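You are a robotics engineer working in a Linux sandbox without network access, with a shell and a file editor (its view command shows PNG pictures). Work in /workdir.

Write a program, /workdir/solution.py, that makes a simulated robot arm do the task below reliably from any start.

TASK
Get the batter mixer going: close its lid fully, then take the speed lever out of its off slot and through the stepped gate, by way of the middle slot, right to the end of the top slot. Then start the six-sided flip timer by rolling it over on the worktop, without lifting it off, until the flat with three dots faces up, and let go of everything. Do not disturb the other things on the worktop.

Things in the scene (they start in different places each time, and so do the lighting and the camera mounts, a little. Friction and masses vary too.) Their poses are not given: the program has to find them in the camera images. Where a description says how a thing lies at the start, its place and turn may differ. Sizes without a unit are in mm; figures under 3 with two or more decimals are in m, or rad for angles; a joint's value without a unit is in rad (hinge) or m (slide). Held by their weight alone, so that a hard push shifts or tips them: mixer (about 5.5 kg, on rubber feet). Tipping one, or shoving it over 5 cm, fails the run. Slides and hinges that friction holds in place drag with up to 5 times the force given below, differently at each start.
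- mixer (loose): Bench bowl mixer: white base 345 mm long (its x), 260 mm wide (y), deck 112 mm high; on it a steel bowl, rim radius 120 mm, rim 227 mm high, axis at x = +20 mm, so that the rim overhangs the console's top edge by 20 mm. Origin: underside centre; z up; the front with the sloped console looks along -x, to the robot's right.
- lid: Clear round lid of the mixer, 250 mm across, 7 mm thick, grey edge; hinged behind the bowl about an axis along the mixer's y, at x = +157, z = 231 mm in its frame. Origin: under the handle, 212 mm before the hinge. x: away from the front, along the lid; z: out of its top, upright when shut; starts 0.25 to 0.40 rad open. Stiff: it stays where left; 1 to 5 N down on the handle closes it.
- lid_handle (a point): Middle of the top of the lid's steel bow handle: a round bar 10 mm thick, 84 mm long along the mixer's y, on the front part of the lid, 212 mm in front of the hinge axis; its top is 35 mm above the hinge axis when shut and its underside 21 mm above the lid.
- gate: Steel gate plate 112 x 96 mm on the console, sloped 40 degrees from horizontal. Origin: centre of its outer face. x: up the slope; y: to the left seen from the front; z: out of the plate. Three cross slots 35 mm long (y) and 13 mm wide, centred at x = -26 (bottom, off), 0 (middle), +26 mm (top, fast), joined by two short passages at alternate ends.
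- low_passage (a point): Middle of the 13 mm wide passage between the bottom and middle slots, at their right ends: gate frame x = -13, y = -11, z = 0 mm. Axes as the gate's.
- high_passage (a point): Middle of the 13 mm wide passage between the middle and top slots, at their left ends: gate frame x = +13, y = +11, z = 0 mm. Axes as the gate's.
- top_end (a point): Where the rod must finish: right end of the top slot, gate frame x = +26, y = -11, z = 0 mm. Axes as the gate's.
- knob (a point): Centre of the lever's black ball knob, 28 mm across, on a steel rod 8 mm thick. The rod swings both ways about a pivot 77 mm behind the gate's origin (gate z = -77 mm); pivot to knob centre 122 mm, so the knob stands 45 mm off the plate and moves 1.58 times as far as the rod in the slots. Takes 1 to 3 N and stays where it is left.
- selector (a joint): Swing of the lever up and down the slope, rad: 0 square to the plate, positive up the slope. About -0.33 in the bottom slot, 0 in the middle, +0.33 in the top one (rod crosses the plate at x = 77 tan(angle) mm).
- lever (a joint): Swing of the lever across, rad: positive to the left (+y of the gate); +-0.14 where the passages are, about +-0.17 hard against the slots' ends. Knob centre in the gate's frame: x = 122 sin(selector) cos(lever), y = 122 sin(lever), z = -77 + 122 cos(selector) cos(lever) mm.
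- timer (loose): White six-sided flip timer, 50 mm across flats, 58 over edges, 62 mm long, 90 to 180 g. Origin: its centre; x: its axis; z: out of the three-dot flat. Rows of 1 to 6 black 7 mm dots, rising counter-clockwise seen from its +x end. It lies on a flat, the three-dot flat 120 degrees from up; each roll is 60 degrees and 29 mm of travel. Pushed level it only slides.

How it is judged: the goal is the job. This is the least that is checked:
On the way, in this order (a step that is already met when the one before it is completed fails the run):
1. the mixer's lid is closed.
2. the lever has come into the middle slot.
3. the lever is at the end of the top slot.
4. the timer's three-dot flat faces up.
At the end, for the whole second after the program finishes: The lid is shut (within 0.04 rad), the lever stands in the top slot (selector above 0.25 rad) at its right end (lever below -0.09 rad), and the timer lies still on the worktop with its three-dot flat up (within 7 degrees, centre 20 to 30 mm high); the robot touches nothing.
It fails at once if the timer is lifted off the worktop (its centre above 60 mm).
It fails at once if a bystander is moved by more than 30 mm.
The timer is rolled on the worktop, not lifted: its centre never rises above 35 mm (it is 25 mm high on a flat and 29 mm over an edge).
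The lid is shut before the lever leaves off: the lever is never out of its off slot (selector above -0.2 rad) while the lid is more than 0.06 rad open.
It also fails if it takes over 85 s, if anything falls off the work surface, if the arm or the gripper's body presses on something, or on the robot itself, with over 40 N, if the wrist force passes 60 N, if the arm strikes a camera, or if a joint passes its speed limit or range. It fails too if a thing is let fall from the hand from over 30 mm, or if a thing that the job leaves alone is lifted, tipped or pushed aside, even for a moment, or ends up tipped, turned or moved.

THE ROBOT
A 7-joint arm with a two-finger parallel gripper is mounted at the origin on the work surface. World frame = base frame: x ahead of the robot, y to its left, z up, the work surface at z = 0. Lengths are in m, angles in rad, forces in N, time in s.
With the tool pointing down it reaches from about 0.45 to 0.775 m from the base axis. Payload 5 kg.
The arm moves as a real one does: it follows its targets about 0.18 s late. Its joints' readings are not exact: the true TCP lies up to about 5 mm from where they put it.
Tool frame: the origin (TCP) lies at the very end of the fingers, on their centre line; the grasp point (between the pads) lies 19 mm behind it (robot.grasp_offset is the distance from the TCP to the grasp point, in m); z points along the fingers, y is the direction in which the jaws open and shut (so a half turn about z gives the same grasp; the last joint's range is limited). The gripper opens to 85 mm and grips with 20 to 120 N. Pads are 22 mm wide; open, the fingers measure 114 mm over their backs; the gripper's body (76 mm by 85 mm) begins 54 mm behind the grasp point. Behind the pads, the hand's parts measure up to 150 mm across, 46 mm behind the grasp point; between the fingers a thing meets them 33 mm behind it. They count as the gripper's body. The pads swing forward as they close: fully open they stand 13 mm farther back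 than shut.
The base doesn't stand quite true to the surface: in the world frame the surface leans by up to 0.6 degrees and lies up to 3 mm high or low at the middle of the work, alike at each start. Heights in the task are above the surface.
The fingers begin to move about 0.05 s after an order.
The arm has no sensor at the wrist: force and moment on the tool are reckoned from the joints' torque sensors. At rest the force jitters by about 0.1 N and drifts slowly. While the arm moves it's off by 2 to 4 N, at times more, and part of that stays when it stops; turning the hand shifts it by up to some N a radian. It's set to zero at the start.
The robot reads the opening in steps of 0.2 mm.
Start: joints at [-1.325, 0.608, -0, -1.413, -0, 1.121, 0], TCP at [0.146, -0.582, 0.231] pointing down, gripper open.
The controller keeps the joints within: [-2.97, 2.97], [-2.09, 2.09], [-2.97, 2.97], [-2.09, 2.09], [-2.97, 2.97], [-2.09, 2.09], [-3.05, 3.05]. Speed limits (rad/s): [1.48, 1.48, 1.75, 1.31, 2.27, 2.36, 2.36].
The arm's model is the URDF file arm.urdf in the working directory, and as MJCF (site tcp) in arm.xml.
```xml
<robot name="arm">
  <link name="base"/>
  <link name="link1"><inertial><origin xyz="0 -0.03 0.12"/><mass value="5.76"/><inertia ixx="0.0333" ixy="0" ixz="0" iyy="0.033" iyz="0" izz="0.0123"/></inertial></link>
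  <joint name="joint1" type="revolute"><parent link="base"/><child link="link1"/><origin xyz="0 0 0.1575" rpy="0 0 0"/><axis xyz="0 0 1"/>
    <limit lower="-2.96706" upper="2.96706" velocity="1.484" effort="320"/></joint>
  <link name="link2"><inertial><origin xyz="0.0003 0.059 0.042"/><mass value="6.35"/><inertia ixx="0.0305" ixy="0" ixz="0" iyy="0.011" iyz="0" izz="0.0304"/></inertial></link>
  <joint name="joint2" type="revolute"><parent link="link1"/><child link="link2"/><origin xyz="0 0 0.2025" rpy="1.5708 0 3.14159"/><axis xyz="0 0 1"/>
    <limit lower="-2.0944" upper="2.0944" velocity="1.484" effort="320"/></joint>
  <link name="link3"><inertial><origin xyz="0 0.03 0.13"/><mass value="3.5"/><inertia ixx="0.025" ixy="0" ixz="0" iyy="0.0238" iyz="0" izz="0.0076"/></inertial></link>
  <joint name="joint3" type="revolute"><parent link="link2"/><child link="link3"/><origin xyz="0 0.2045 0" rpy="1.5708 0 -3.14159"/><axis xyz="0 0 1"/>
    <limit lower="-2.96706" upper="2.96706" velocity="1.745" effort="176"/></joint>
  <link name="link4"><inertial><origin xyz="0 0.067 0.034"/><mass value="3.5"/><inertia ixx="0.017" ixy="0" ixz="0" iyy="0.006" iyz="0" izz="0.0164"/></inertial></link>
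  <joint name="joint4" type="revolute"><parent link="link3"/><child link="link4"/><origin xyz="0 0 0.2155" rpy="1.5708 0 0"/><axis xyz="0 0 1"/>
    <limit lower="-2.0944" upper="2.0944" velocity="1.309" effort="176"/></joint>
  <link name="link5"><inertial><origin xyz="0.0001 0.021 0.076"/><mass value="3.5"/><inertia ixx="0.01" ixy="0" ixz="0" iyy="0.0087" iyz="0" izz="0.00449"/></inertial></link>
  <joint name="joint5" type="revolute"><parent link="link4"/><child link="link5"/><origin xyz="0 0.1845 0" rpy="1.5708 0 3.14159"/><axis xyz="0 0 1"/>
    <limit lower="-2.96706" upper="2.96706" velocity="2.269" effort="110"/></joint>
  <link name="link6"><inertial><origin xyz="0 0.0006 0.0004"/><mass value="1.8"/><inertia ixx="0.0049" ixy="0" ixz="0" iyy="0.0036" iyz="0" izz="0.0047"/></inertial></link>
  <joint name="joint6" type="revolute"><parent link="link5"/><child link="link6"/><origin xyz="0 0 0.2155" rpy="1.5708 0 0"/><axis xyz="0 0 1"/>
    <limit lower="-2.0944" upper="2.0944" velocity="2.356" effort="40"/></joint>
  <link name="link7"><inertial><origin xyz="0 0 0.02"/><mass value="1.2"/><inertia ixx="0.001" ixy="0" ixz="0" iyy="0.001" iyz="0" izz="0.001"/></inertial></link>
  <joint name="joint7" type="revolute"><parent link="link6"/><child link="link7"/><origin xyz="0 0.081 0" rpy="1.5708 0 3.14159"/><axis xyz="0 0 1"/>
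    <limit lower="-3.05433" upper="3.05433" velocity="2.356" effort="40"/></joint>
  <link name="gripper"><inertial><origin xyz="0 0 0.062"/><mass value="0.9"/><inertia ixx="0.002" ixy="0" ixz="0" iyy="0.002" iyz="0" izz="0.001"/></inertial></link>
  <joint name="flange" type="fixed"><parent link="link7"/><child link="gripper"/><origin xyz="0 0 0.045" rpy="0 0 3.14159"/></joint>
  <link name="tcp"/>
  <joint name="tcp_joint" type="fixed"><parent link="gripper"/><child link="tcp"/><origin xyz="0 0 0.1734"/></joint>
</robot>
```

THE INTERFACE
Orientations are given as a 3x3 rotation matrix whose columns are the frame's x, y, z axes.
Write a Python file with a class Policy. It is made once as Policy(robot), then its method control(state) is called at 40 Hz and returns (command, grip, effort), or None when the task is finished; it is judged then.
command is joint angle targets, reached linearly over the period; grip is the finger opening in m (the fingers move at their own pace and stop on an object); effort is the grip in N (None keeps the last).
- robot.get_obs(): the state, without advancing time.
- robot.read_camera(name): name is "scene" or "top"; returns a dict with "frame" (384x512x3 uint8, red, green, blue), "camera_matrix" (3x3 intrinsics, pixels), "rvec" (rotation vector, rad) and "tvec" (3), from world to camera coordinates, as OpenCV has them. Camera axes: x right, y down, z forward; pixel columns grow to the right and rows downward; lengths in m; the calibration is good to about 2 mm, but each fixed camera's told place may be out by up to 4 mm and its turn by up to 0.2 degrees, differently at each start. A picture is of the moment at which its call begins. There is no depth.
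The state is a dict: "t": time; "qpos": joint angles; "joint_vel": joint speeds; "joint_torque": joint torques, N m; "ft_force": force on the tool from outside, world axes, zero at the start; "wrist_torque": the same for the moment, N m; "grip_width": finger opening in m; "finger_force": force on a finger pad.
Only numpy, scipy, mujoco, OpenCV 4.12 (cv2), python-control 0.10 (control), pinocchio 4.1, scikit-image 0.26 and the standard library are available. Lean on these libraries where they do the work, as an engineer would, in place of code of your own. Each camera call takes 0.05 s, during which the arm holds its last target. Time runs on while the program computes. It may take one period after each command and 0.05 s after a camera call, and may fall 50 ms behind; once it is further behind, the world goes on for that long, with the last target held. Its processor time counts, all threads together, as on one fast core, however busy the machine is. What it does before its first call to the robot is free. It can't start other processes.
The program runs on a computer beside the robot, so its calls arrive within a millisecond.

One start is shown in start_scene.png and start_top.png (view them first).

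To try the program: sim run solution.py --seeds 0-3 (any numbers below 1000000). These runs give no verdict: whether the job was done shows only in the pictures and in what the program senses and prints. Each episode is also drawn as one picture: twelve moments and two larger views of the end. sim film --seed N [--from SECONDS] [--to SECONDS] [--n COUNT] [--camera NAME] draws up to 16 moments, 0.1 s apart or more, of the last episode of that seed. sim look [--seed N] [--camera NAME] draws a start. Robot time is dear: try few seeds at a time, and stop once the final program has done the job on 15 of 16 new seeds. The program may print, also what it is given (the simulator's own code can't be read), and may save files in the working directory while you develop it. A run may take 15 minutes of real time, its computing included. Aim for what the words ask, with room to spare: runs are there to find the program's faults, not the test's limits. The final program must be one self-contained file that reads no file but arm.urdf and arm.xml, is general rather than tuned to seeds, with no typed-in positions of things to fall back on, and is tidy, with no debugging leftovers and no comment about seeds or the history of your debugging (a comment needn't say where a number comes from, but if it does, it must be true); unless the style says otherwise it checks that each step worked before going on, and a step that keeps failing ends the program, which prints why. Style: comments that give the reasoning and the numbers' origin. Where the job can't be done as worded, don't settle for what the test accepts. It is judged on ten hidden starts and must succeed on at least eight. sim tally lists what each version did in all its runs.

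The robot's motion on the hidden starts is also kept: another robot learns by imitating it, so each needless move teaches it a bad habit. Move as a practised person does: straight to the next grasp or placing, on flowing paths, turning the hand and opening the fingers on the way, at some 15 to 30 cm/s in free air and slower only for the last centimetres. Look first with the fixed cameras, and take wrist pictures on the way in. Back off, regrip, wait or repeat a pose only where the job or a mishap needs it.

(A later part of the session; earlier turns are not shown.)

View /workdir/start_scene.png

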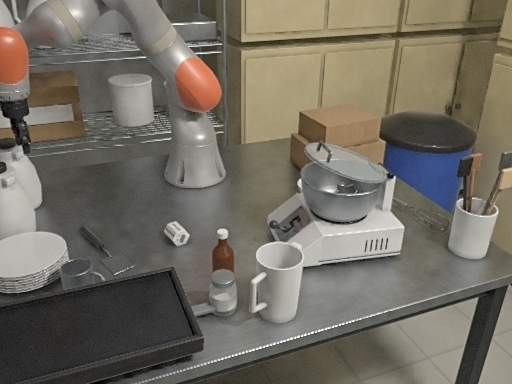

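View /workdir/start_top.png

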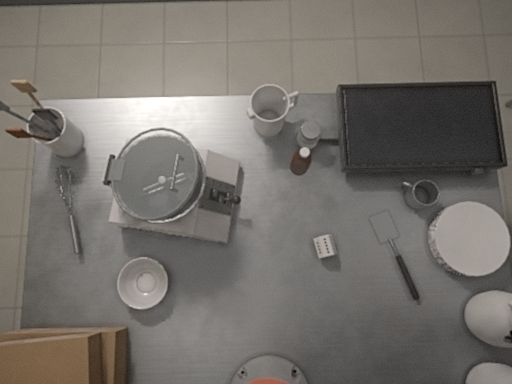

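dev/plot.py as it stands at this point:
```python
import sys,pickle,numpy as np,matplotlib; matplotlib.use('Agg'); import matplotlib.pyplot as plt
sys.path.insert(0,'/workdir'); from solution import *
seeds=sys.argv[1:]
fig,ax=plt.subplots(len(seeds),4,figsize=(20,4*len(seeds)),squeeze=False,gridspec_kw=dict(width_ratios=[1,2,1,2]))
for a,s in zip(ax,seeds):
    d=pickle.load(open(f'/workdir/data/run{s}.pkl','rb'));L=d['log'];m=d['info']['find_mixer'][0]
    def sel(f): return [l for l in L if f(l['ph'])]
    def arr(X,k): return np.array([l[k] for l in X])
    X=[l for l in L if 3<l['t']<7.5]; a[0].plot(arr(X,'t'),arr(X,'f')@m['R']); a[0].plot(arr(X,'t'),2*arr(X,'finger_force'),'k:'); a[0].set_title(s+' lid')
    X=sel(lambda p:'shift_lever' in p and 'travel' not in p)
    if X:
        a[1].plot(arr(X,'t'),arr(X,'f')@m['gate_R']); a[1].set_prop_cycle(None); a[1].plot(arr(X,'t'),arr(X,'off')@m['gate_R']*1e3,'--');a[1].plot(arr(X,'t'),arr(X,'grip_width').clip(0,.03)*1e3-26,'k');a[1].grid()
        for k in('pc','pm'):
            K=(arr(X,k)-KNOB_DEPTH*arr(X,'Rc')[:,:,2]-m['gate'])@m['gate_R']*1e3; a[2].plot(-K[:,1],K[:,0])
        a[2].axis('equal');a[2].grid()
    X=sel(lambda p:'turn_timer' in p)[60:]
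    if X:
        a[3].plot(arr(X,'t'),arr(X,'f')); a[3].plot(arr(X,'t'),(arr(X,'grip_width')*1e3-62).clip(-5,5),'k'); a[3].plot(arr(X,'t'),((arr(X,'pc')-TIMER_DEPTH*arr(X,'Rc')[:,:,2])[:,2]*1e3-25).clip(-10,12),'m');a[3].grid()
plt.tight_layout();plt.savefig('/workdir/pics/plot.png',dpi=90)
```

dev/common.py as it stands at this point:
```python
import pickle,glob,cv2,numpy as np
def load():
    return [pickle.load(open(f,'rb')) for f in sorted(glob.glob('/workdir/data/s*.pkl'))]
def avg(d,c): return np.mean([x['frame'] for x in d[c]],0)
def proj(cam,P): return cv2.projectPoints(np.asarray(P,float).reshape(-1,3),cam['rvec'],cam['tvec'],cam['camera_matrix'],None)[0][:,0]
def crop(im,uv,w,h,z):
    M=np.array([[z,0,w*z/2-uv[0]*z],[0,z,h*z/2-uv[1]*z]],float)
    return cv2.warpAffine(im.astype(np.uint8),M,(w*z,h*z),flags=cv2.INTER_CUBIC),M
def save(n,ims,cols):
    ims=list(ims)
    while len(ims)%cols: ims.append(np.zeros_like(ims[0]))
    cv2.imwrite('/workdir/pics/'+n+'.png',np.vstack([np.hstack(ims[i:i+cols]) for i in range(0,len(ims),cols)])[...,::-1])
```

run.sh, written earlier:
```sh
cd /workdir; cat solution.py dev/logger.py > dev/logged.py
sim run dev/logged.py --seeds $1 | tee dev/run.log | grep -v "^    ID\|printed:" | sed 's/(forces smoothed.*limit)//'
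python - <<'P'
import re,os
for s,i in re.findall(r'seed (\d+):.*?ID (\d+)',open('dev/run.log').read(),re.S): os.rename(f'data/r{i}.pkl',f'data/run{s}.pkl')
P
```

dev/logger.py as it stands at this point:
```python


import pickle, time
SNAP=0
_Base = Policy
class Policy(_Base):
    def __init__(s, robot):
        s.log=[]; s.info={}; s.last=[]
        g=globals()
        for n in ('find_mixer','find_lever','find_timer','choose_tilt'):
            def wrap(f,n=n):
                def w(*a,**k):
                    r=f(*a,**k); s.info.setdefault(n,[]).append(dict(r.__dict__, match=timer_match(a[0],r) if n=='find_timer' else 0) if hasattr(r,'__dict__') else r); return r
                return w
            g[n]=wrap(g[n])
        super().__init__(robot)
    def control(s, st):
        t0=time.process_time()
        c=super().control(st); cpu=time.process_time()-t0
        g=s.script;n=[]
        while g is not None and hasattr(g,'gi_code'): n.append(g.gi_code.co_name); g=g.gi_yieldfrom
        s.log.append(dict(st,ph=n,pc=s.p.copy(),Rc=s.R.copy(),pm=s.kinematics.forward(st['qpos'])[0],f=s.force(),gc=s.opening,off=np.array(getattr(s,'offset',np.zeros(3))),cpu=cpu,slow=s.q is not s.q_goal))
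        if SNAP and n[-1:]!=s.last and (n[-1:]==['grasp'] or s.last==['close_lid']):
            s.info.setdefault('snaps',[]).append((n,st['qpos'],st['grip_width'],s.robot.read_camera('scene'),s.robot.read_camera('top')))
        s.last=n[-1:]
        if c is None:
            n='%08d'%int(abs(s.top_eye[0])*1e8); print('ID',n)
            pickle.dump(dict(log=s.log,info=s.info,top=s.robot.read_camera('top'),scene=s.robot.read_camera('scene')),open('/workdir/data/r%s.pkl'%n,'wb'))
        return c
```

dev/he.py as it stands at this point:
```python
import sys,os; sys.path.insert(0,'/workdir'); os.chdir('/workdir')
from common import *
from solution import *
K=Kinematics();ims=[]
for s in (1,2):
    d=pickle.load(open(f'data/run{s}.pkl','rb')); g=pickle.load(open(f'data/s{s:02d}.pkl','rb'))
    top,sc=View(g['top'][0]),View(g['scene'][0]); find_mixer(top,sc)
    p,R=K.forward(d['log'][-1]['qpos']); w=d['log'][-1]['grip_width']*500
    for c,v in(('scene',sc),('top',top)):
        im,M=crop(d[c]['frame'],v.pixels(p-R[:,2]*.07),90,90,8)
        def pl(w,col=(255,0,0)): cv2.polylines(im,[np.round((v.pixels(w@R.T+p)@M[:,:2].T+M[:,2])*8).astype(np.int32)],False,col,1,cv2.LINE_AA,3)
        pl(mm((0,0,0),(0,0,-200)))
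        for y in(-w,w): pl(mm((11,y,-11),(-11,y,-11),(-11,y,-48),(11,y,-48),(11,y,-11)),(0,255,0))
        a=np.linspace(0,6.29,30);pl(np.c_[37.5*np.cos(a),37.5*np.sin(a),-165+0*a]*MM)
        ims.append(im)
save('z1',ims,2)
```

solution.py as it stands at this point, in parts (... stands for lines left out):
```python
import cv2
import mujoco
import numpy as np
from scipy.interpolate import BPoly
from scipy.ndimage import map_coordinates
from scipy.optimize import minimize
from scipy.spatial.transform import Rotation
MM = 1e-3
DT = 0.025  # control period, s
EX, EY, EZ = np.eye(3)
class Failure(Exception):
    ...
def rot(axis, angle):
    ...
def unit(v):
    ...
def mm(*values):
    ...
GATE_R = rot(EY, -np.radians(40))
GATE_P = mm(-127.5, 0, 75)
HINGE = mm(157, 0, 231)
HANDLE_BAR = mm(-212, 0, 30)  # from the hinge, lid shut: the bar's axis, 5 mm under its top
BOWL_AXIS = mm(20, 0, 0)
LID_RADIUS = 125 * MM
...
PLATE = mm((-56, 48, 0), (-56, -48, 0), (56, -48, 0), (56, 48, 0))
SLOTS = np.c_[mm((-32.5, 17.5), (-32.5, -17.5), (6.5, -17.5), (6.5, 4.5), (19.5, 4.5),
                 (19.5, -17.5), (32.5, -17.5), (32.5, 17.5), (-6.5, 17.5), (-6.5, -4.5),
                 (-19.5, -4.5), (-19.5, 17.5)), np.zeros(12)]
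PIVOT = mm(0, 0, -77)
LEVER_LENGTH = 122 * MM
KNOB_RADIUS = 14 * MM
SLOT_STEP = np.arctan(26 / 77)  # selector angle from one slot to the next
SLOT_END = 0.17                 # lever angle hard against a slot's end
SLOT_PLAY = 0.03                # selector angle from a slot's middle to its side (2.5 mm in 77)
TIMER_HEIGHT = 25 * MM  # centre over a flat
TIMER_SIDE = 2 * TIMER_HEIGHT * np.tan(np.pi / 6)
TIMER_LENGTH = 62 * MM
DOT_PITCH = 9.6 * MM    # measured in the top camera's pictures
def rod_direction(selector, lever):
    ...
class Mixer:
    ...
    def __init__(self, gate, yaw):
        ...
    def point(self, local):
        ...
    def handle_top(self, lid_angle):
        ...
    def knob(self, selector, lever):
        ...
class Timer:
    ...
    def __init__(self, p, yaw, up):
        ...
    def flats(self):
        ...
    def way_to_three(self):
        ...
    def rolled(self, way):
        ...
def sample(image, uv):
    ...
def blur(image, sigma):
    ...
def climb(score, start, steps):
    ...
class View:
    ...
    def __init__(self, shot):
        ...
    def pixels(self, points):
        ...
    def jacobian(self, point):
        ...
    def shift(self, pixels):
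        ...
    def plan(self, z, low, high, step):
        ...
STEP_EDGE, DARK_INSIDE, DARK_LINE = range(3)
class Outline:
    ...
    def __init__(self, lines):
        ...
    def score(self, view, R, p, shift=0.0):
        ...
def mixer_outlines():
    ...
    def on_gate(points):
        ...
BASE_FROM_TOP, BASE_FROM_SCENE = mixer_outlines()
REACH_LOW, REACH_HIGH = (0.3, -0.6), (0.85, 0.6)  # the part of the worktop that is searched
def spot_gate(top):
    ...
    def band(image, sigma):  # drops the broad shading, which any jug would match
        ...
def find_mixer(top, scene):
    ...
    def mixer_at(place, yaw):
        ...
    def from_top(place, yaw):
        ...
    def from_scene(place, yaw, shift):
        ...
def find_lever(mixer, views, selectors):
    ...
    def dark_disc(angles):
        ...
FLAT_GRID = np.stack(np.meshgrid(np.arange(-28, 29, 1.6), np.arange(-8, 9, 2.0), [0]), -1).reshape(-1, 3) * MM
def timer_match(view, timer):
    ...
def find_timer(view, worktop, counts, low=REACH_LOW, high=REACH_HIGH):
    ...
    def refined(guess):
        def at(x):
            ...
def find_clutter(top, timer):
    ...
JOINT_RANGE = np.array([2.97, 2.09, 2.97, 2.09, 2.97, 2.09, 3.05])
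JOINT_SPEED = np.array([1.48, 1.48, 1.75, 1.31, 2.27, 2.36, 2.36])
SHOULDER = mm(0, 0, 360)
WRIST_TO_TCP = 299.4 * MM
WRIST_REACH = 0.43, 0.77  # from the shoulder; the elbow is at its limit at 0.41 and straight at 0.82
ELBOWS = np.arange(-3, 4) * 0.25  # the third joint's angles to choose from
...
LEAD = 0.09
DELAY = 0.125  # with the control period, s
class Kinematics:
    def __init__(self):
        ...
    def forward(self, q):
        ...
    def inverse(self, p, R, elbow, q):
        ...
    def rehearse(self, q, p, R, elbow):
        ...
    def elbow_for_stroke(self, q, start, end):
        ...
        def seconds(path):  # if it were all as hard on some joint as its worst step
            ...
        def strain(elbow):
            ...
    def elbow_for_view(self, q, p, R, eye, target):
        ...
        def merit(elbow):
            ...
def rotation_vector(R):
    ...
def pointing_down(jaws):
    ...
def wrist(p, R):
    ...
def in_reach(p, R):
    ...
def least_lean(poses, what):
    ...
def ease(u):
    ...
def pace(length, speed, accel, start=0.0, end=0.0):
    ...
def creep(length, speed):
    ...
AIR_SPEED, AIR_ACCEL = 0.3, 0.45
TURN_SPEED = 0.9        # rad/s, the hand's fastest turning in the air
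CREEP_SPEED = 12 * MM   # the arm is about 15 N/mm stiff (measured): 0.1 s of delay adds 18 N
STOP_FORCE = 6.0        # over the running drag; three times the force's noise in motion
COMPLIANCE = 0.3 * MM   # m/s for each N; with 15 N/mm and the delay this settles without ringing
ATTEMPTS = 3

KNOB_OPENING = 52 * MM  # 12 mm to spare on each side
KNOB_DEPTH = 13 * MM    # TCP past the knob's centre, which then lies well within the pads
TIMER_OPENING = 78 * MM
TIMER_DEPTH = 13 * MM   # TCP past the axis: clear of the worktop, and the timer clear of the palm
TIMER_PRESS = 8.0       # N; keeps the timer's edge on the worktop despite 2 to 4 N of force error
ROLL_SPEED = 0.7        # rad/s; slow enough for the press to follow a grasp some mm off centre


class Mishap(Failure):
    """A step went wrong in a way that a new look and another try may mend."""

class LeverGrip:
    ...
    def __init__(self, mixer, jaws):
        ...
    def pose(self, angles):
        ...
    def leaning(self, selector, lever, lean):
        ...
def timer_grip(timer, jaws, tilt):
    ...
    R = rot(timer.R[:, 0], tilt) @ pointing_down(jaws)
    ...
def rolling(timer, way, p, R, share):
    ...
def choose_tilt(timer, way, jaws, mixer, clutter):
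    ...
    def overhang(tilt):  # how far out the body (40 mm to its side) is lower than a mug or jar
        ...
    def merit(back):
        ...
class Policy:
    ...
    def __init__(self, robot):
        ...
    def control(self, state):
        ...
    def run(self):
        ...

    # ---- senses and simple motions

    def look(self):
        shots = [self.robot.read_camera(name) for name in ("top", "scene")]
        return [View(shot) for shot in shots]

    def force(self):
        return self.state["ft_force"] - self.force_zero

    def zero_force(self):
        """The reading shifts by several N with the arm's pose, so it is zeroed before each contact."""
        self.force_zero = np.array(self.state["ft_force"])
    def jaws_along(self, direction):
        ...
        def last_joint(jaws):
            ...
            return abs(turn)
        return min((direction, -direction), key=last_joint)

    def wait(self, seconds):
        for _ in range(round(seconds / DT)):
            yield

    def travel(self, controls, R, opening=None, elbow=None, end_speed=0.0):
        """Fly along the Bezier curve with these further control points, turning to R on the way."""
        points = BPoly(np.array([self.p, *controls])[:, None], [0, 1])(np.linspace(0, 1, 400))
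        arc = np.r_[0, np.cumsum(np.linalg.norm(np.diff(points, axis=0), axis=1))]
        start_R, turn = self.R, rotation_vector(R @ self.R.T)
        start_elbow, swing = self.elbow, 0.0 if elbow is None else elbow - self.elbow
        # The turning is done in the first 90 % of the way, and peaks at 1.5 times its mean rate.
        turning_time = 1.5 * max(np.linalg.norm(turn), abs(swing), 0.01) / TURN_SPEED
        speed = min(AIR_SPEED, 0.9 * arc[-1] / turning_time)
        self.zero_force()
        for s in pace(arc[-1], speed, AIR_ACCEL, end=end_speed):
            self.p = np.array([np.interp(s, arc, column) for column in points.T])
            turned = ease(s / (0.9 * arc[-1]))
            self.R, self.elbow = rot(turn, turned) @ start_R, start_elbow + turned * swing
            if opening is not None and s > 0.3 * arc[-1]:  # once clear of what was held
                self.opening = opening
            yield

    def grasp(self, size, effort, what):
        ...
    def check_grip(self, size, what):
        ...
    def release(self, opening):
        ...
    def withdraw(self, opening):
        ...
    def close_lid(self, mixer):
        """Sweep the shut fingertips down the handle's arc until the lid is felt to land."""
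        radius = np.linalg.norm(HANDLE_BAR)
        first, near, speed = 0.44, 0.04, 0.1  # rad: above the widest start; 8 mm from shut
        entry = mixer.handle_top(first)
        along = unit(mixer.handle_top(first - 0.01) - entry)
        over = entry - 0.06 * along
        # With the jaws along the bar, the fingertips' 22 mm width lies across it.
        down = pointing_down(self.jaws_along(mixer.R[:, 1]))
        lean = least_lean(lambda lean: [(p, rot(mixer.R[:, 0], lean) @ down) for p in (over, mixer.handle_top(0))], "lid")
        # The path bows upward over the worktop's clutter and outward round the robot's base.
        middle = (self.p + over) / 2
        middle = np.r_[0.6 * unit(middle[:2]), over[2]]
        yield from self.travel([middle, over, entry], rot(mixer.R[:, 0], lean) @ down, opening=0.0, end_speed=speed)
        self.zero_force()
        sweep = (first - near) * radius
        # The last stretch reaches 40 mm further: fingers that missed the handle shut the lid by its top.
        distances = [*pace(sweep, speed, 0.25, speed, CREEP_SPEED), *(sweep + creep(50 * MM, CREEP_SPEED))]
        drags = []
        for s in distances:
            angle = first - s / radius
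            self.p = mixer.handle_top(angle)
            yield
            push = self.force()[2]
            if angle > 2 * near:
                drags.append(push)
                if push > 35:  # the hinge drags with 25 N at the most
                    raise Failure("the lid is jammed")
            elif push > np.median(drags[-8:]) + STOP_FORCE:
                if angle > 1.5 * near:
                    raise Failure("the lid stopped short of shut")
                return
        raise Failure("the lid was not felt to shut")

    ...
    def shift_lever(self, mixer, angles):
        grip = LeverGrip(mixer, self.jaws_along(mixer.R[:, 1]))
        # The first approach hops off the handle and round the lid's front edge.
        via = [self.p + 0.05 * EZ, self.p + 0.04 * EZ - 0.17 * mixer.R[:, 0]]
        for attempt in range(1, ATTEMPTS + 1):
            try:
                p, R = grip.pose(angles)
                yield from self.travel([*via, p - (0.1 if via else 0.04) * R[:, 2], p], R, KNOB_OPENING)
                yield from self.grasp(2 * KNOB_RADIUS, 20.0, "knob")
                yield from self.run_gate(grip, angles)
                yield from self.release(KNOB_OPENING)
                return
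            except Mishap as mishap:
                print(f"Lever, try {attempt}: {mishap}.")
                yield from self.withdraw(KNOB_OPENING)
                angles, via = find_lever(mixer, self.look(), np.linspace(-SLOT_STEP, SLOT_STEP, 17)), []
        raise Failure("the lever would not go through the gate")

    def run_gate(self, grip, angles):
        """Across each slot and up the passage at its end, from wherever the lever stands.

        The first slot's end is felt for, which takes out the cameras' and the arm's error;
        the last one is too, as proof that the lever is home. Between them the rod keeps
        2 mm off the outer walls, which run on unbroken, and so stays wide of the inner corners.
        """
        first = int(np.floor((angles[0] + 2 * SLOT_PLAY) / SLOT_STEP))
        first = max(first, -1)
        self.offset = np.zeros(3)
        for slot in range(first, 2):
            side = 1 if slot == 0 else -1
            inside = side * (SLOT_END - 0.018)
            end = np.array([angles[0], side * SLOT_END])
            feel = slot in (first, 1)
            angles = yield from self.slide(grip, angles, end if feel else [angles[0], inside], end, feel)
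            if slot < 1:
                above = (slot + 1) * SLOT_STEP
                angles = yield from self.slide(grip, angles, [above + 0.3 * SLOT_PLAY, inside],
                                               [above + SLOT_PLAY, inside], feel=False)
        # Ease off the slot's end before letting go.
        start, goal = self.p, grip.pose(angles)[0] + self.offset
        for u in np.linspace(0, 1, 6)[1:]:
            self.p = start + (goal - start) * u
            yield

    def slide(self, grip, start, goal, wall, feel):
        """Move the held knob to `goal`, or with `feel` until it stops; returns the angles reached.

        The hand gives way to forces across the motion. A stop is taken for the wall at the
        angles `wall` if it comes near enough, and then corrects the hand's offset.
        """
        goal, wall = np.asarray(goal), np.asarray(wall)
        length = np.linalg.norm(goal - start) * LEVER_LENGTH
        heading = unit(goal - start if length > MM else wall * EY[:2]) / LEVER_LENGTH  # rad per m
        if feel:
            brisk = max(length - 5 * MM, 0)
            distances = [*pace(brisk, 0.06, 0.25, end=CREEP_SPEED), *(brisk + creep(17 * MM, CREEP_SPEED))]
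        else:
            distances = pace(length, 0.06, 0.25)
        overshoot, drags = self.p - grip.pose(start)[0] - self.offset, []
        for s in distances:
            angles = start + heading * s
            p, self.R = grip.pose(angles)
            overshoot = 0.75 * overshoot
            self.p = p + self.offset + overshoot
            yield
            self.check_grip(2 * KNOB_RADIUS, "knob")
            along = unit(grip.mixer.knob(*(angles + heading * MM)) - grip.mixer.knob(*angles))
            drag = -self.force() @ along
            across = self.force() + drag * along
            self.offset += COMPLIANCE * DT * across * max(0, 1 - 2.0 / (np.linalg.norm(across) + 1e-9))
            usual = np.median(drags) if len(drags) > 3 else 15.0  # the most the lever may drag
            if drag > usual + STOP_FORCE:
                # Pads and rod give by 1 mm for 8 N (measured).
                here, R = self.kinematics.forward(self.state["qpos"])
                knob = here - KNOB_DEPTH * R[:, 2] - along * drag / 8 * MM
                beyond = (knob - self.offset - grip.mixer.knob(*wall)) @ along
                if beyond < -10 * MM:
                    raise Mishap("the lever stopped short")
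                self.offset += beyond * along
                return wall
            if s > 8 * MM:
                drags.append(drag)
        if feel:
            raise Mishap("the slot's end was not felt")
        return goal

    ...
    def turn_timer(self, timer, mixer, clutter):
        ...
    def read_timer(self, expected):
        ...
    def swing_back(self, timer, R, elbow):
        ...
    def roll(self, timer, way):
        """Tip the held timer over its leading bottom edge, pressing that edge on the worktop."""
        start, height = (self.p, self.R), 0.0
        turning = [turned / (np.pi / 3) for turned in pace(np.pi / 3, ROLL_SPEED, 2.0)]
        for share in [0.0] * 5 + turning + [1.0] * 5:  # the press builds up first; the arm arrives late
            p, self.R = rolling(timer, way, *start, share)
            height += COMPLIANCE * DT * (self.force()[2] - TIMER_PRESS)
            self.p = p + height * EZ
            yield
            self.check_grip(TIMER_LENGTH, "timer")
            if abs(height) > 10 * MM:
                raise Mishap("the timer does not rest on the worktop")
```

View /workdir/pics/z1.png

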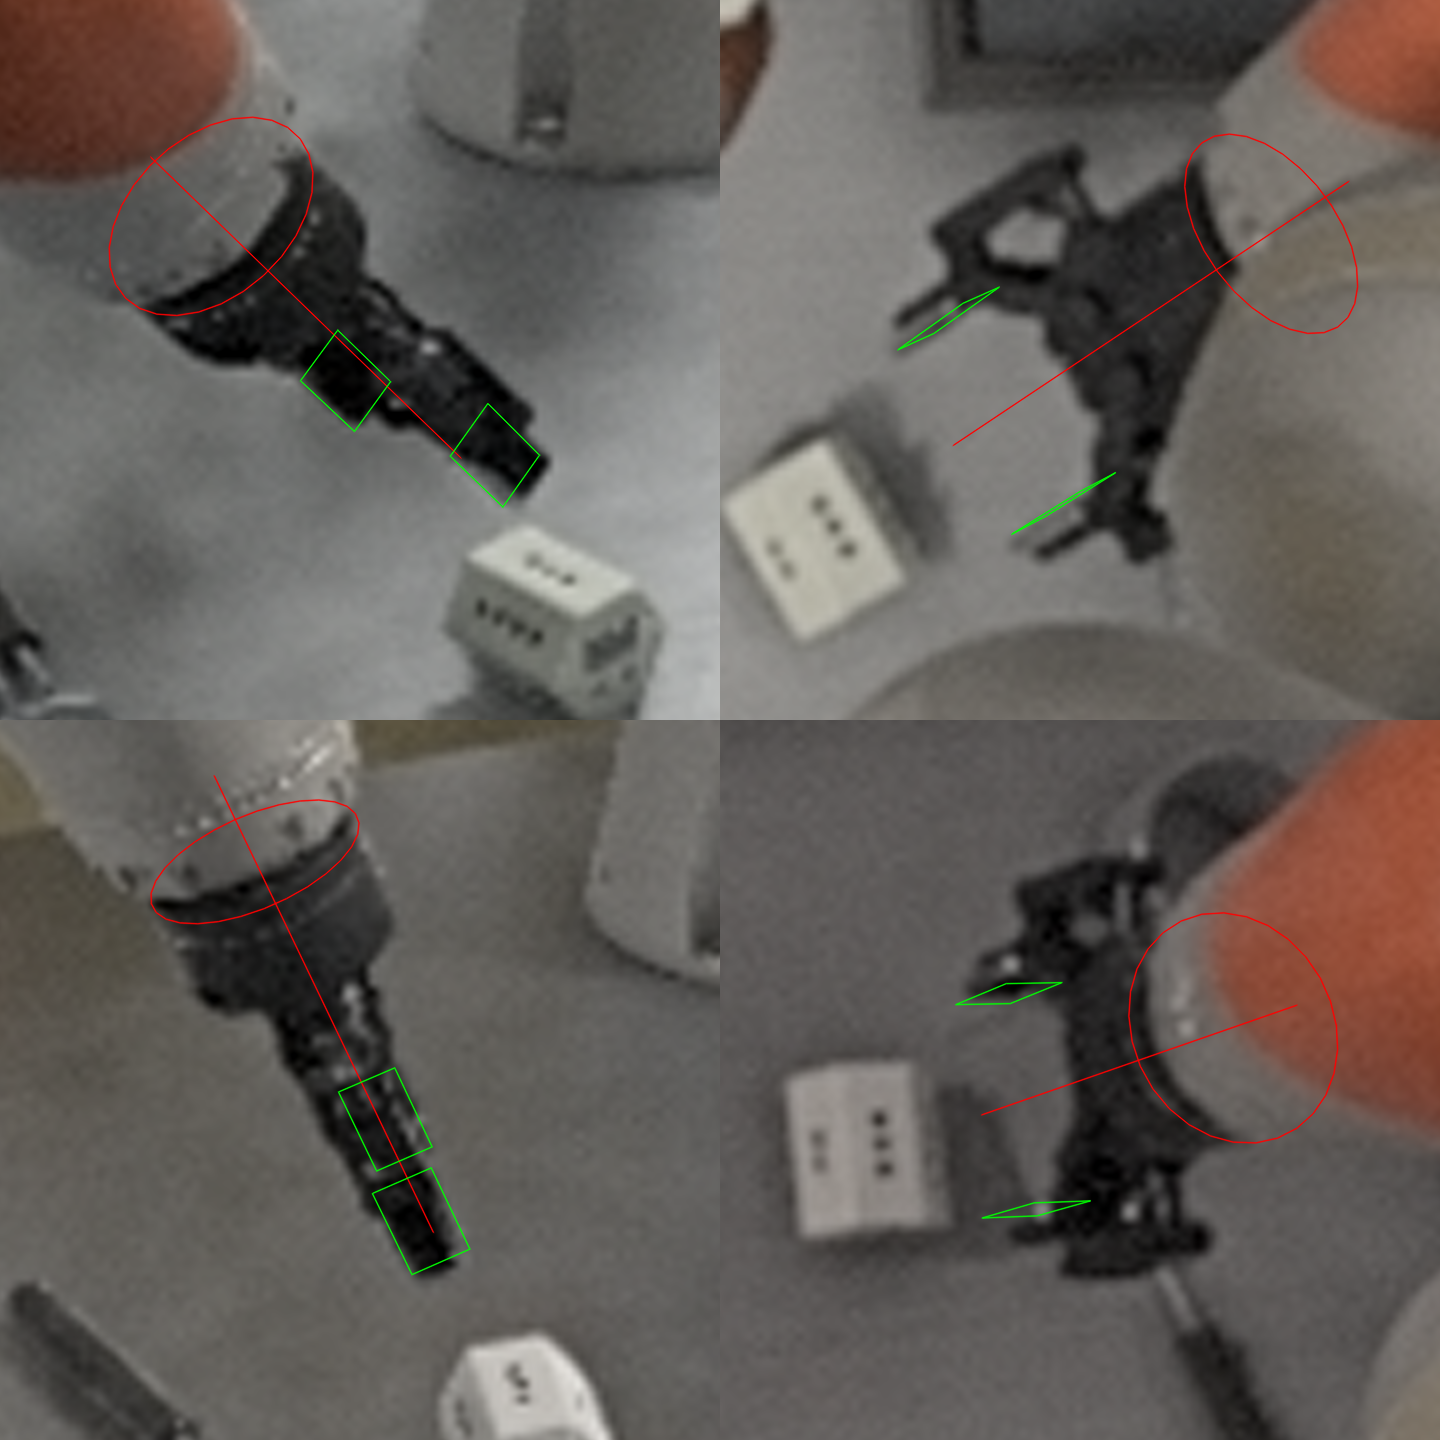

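```bash
cd /workdir; python - <<'E'
s=open('solution.py').read()
def rep(a,b):
    global s
    assert s.count(a)==1,a
    s=s.replace(a,b)
rep('''                    raise Failure("the lid stopped short of shut")
                return
''','''                    raise Failure("the lid stopped short of shut")
                yield from self.ease_to(self.hand()[0] + 2 * MM * EZ)
                return
''')
rep('''        start, goal = self.p, grip.pose(angles)[0] + self.offset
        for u in np.linspace(0, 1, 6)[1:]:
            self.p = start + (goal - start) * u
            yield
''','''        yield from self.ease_to(grip.pose(angles)[0] + self.offset)
''')
rep('''    def travel(self''','''    def ease_to(self, p):
        """Take the pressure off a contact by a move of a few mm."""
        for self.p in np.linspace(self.p, p, 5)[1:]:
            yield

    def travel(self''')
rep('''    def force(self):''','''    def hand(self):
        return self.kinematics.forward(self.state["qpos"])

    def force(self):''')
rep('''here, R = self.kinematics.forward(self.state["qpos"])''','here, R = self.hand()')
rep('self.grasp(2 * KNOB_RADIUS, 20.0, "knob")','self.grasp(2 * KNOB_RADIUS, 35.0, "knob")')
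rep("TIMER_PRESS = 8.0 ","TIMER_PRESS = 13.0")
a=s.index('        start, height = (self.p')
s=s[:a]+'''        start, height, off_centre, done = (self.p, self.R), 0.0, 0.0, 0.0
        turning = list(pace(np.pi / 3, ROLL_SPEED, 1.5))
        for turned in [0.0] * 5 + turning + [np.pi / 3] * 5:  # the press builds up first; the arm arrives late
            p, self.R = rolling(timer, way, *start, turned / (np.pi / 3))
            # If the timer is held off centre, the hand must rise or sink by that much for each
            # radian. The height it gives way by teaches it this offset within about 0.4 rad.
            give = COMPLIANCE * DT * (self.force()[2] - TIMER_PRESS)
            off_centre += give / 0.4 * (0 < turned < np.pi / 3)
            height += give + off_centre * (turned - done)
            self.p, done = p + height * EZ, turned
            yield
            self.check_grip(TIMER_LENGTH, "timer")
            if abs(height) > 10 * MM:
                raise Mishap("the timer does not rest on the worktop")
'''
open('solution.py','w').write(s)
s=open('dev/logger.py').read()
s=s.replace("SNAP=0","SNAP=1").replace("n[-1:]!=s.last and (n[-1:]==['grasp'] or s.last==['close_lid'])","n[-2:]!=s.last and (n[-1:]==['grasp'] or s.last[-1:]==['ease_to'])").replace("s.last=n[-1:]","s.last=n[-2:]")
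open('dev/logger.py','w').write(s)
E
bash dev/run.sh 0-3; python dev/plot.py 0 1 2 3
cat > dev/he.py <<'E'
import sys,os; sys.path.insert(0,'/workdir'); os.chdir('/workdir')
from common import *
from solution import *
K=Kinematics();ims=[]
for s in (0,1,2,3):
    d=pickle.load(open(f'data/run{s}.pkl','rb')); g=pickle.load(open(f'data/s{s:02d}.pkl','rb'))
    top,v=View(g['top'][0]),View(g['scene'][0]); find_mixer(top,v)
    for n,q,w,sc,tp in (d['info']['snaps'][:3]+d['info']['snaps'][-2:]):
        p,R=K.forward(q); w*=500
        im,M=crop(sc['frame'],v.pixels(p-R[:,2]*.07),60,80,6)
        def pl(w,col=(255,0,0)): cv2.polylines(im,[np.round((v.pixels(w)@M[:,:2].T+M[:,2])*8).astype(np.int32)],False,col,1,cv2.LINE_AA,3)
        pl(mm((0,0,0),(0,0,-200))@R.T+p)
        u=unit(np.cross(v.eye-p,R[:,2]))
        for k in(-1,1): pl(mm((0,0,-165),(0,0,-130))@R.T+p+k*.0375*u,(0,255,0))
        ims.append(im)
save('z1',ims,5)
E
cd dev; python he.py
```

View /workdir/pics/plot.png

View /workdir/pics/z1.png

```text
seed 0: ran (29.87 s, 0.23 s of it while the program computed)
  peaks : {'wrist_N': 17.05, 'joint_speed': 0.77}
    Lever, try 1: the lever stopped short.
    Timer, try 1: the timer does not rest on the worktop.
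    Done: lid shut, lever at the end of the top slot, three dots up.
seed 1: ran (23.54 s, 0.19 s of it while the program computed)
  peaks : {'wrist_N': 21.27, 'joint_speed': 0.69}
    Lever, try 1: the knob is not between the fingers.
    Lever, try 2: the slot's end was not felt.
    Lever, try 3: the knob is not between the fingers.
    Stopped: the lever would not go through the gate.
seed 2: ran (30.83 s, 0.36 s of it while the program computed)
  peaks : {'wrist_N': 59.12, 'joint_speed': 0.62}
    Lever, try 1: the knob is not between the fingers.
    Done: lid shut, lever at the end of the top slot, three dots up.
seed 3: ran (28.9 s, 0.3 s of it while the program computed)
  peaks : {'wrist_N': 22.47, 'joint_speed': 0.64}
    Lever, try 1: the lever stopped short.
    Done: lid shut, lever at the end of the top slot, three dots up.
seed 0 drawn, picture: /workdir/pics/film_32_0.png
seed 1 drawn, picture: /workdir/pics/film_32_1.png
seed 2 drawn, picture: /workdir/pics/film_32_2.png
seed 3 drawn, picture: /workdir/pics/film_32_3.png
4 run
```

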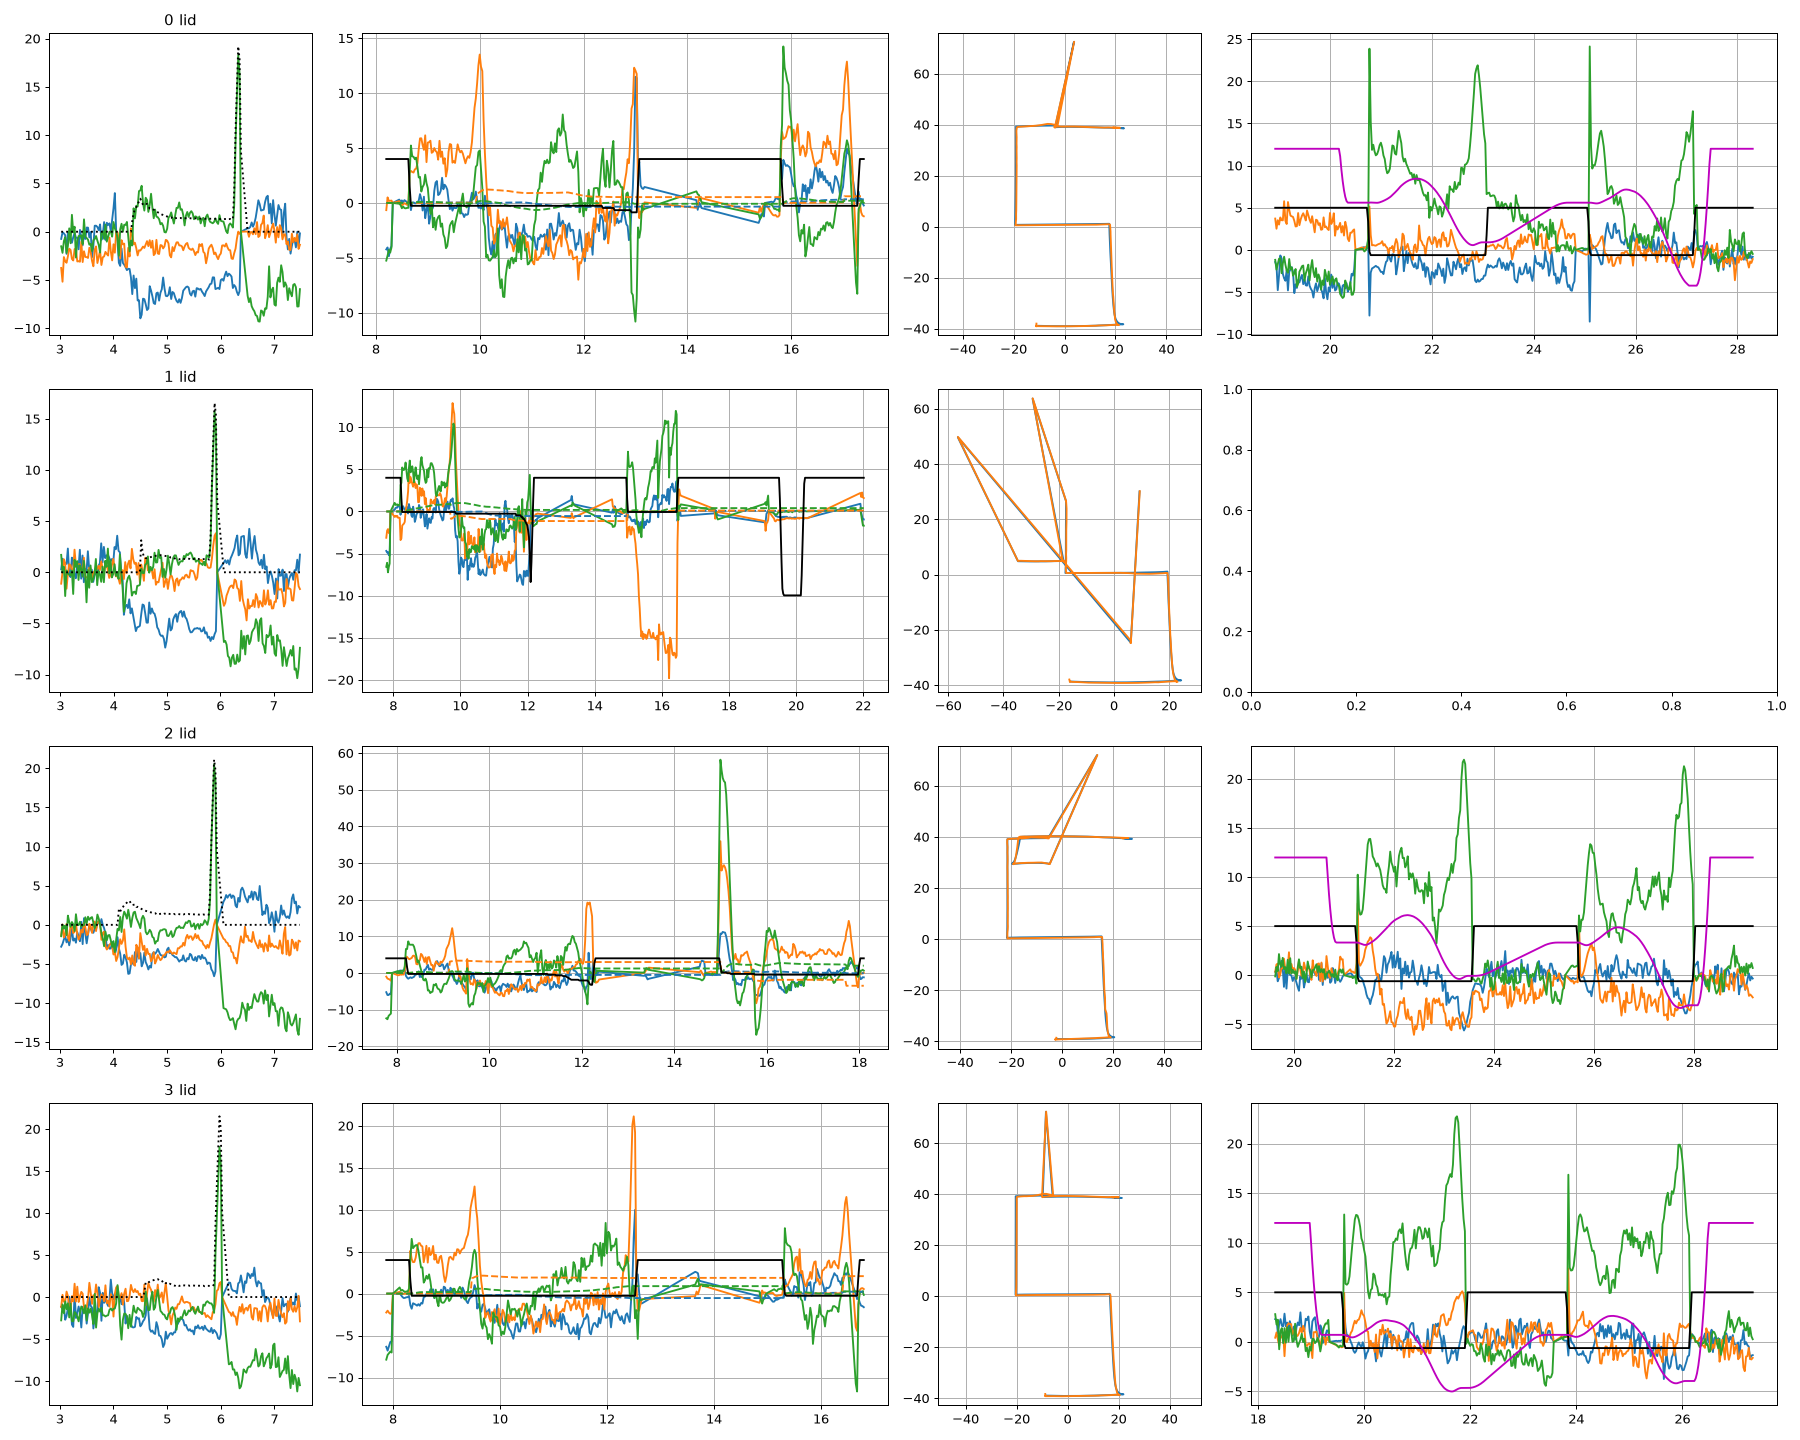

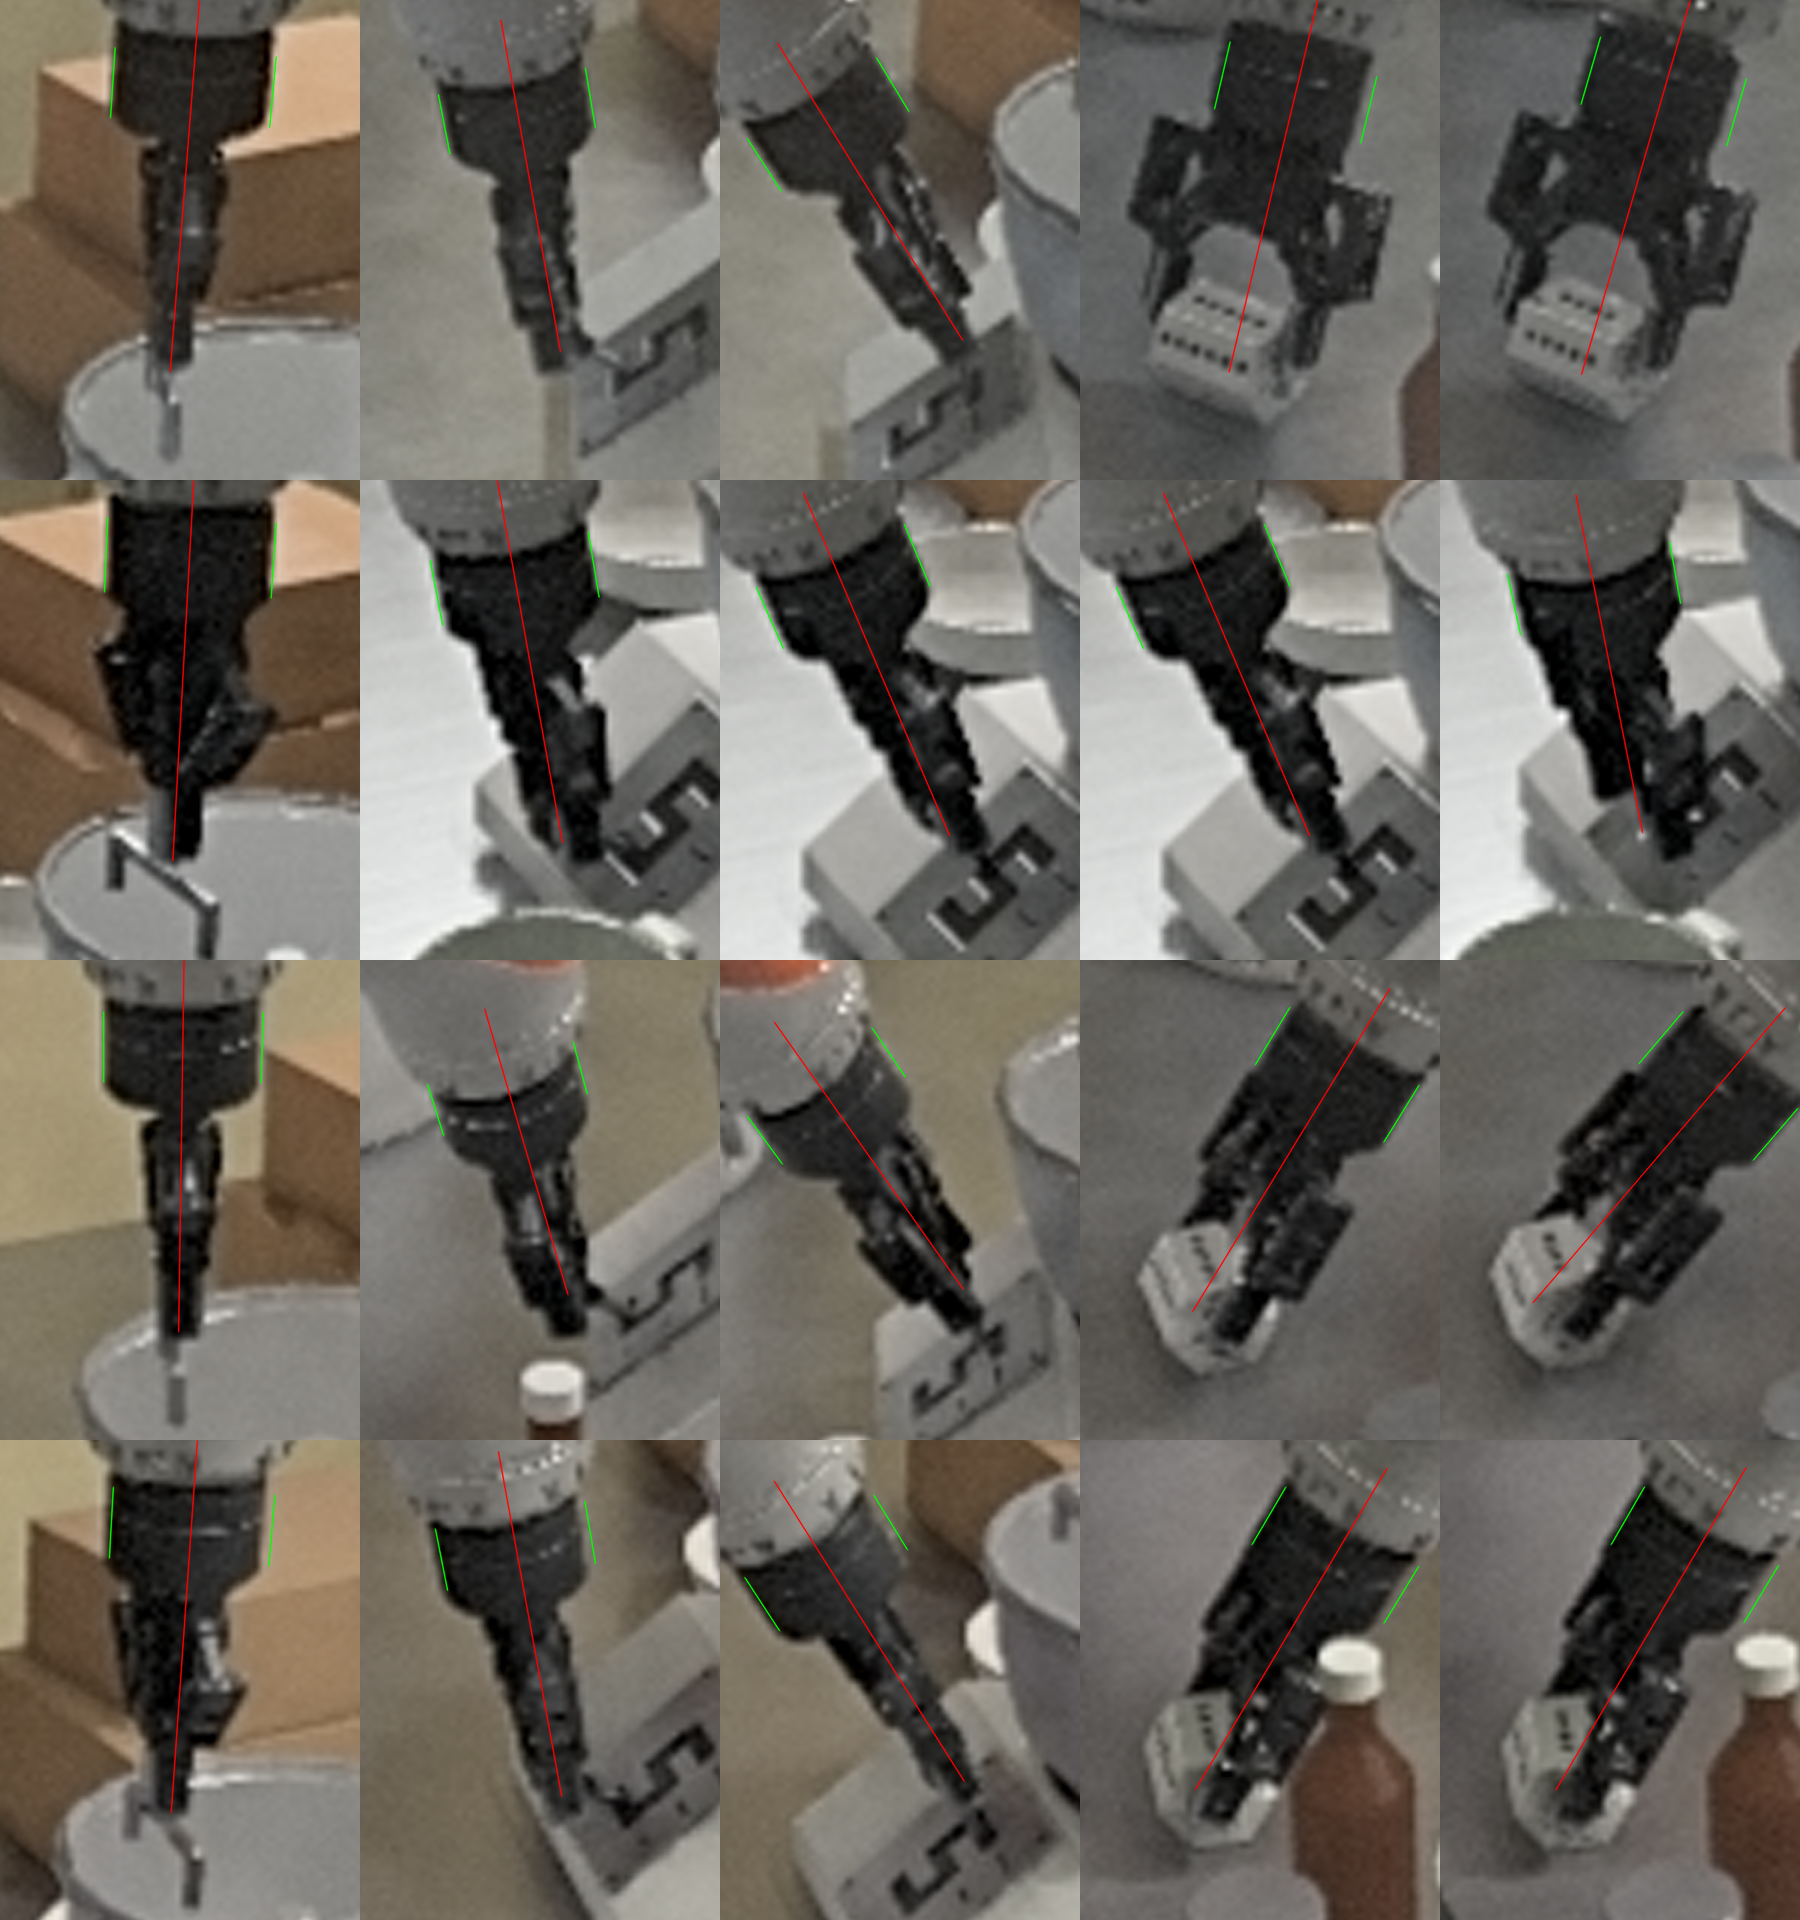

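```bash
cd /workdir; cat > dev/exp2.py <<'E'

_Base=Policy
TILT=[20,10]
def leaning(self, selector, lever, lean):
        tilt = np.radians(TILT[0] + TILT[1] * (selector+SLOT_STEP/2) / SLOT_STEP)
        across = self.mixer.gate_R @ rot(EY, selector) @ -EX
        R = rot(across, lever) @ rot(self.mixer.R[:, 1], -tilt) @ rot(self.mixer.R[:, 0], lean) @ self.down
        return self.mixer.knob(selector, lever) + KNOB_DEPTH * R[:, 2], R
LeverGrip.leaning=leaning
class Policy(_Base):
    def run_gate(s,grip,angles):
        s.offset=np.zeros(3)
        angles=yield from s.slide(grip,angles,[angles[0],-SLOT_END],[angles[0],-SLOT_END],True)
        for slope,eff in ((0,20),(-18.7,20),(10,20),(0,60),(0,0)):
            # change the tilt law keeping the present tilt
            now=TILT[0]+TILT[1]*(angles[0]+SLOT_STEP/2)/SLOT_STEP
            TILT[:]=now-slope*(angles[0]+SLOT_STEP/2)/SLOT_STEP,slope
            s.effort=max(eff,20); s.opening=.016 if eff else .0265
            yield from s.wait(.3)
            print('slope',slope,'effort',eff,'ff',round(s.state['finger_force'],1))
            for w in (SLOT_PLAY,-SLOT_STEP-SLOT_PLAY):
                o=s.offset.copy(); F=[]
                g=s.slide(grip,angles,[w,-.145],[w,-.145],True)
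                try:
                    while True: next(g); F.append(s.force()@grip.mixer.gate_R); yield
                except StopIteration as e: angles=e.value
                print('   d_offset',((s.offset-o)@grip.mixer.gate_R*1e3).round(1),'F',np.median(F[8:28],0).round(1),'w',round(s.state['grip_width']*1e3,1))
                yield from s.ease_to(grip.pose(angles)[0]+s.offset)
        raise Failure('end of test')
    def shift_lever(s,mixer,angles):
        TILT[:]=30,0
        grip=LeverGrip(mixer,s.jaws_along(mixer.R[:,1])); p,R=grip.pose(angles)
        yield from s.travel([s.p+.05*EZ,s.p+.04*EZ-.17*mixer.R[:,0],p-.1*R[:,2],p],R,KNOB_OPENING)
        yield from s.grasp(.028,20.,'knob')
        yield from s.run_gate(grip,angles)
E
cat solution.py dev/exp2.py > dev/e2.py; sim run dev/e2.py --seeds 1,3
```

```text
seed 1: ran (28.88 s, 0.11 s of it while the program computed)
  peaks (forces smoothed over 0.04 s; joint_speed as a share of its limit): {'wrist_N': 16.78, 'joint_speed': 0.57}
  printed:
    slope 0 effort 20 ff 20.2
       d_offset [ 3.6  0.2 -0.2] F [-6.2 -2.5 -2.4] w 26.5
       d_offset [-1.  -0.1 -0.2] F [ 3.7 -1.6  2.8] w 26.5
    slope -18.7 effort 20 ff 20.3
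       d_offset [-1.7 -0.3 -0.7] F [-4.2 -1.2 -4.7] w 26.3
       d_offset [ 1.8 -0.   0.8] F [ 5.3 -0.4  2. ] w 26.3
    slope 10 effort 20 ff 20.9
       d_offset [ 4.3 -0.  -0.3] F [-6.6 -0.3 -1.4] w 26.3
       d_offset [-3.3  0.  -1.5] F [ 3.5  0.5 -2.7] w 26.3
    slope 0 effort 60 ff 58.5
       d_offset [ 2.6  0.1 -0.8] F [-5.9  0.  -1.3] w 24.7
       d_offset [0.2 0.2 1. ] F [3.5 0.9 4.9] w 24.7
    slope 0 effort 0 ff 16.6
    Stopped: the slot's end was not felt.
seed 3: ran (30.0 s, 0.2 s of it while the program computed)
  peaks (forces smoothed over 0.04 s; joint_speed as a share of its limit): {'wrist_N': 18.4, 'joint_speed': 0.66}
  printed:
    slope 0 effort 20 ff 20.6
       d_offset [ 3.3  0.1 -0.3] F [-1.6 -3.1 -2.6] w 26.3
       d_offset [-1.2 -0.3 -0.2] F [ 1.8 -2.3  2.6] w 26.3
    slope -18.7 effort 20 ff 20.4
       d_offset [ 1.  -0.4  0.2] F [-0.9 -2.4  1.3] w 26.3
       d_offset [-1.2 -0.2 -0.3] F [ 2.6 -2.5  1.2] w 26.3
    slope 10 effort 20 ff 20.3
       d_offset [ 3.2 -0.1 -0.2] F [-2.  -0.3  0.2] w 26.3
       d_offset [-2.3  0.  -0.7] F [ 2.1 -0.1  1.5] w 26.3
    slope 0 effort 60 ff 58.5
       d_offset [ 3.3 -0.1 -0.2] F [-2.8 -0.8  1.5] w 24.9
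       d_offset [-2.1 -0.   0.3] F [ 1.1 -0.2  3.1] w 24.9
    slope 0 effort 0 ff 16.9
       d_offset [0.8 0.  0. ] F [-2.4  0.5  1.4] w 26.5
       d_offset [-0.9 -0.  -0.3] F [1.2 0.2 1.4] w 26.5
    Stopped: end of test.
seed 1 drawn, picture: /workdir/pics/film_34_1.png
seed 3 drawn, picture: /workdir/pics/film_34_3.png
2 run
```

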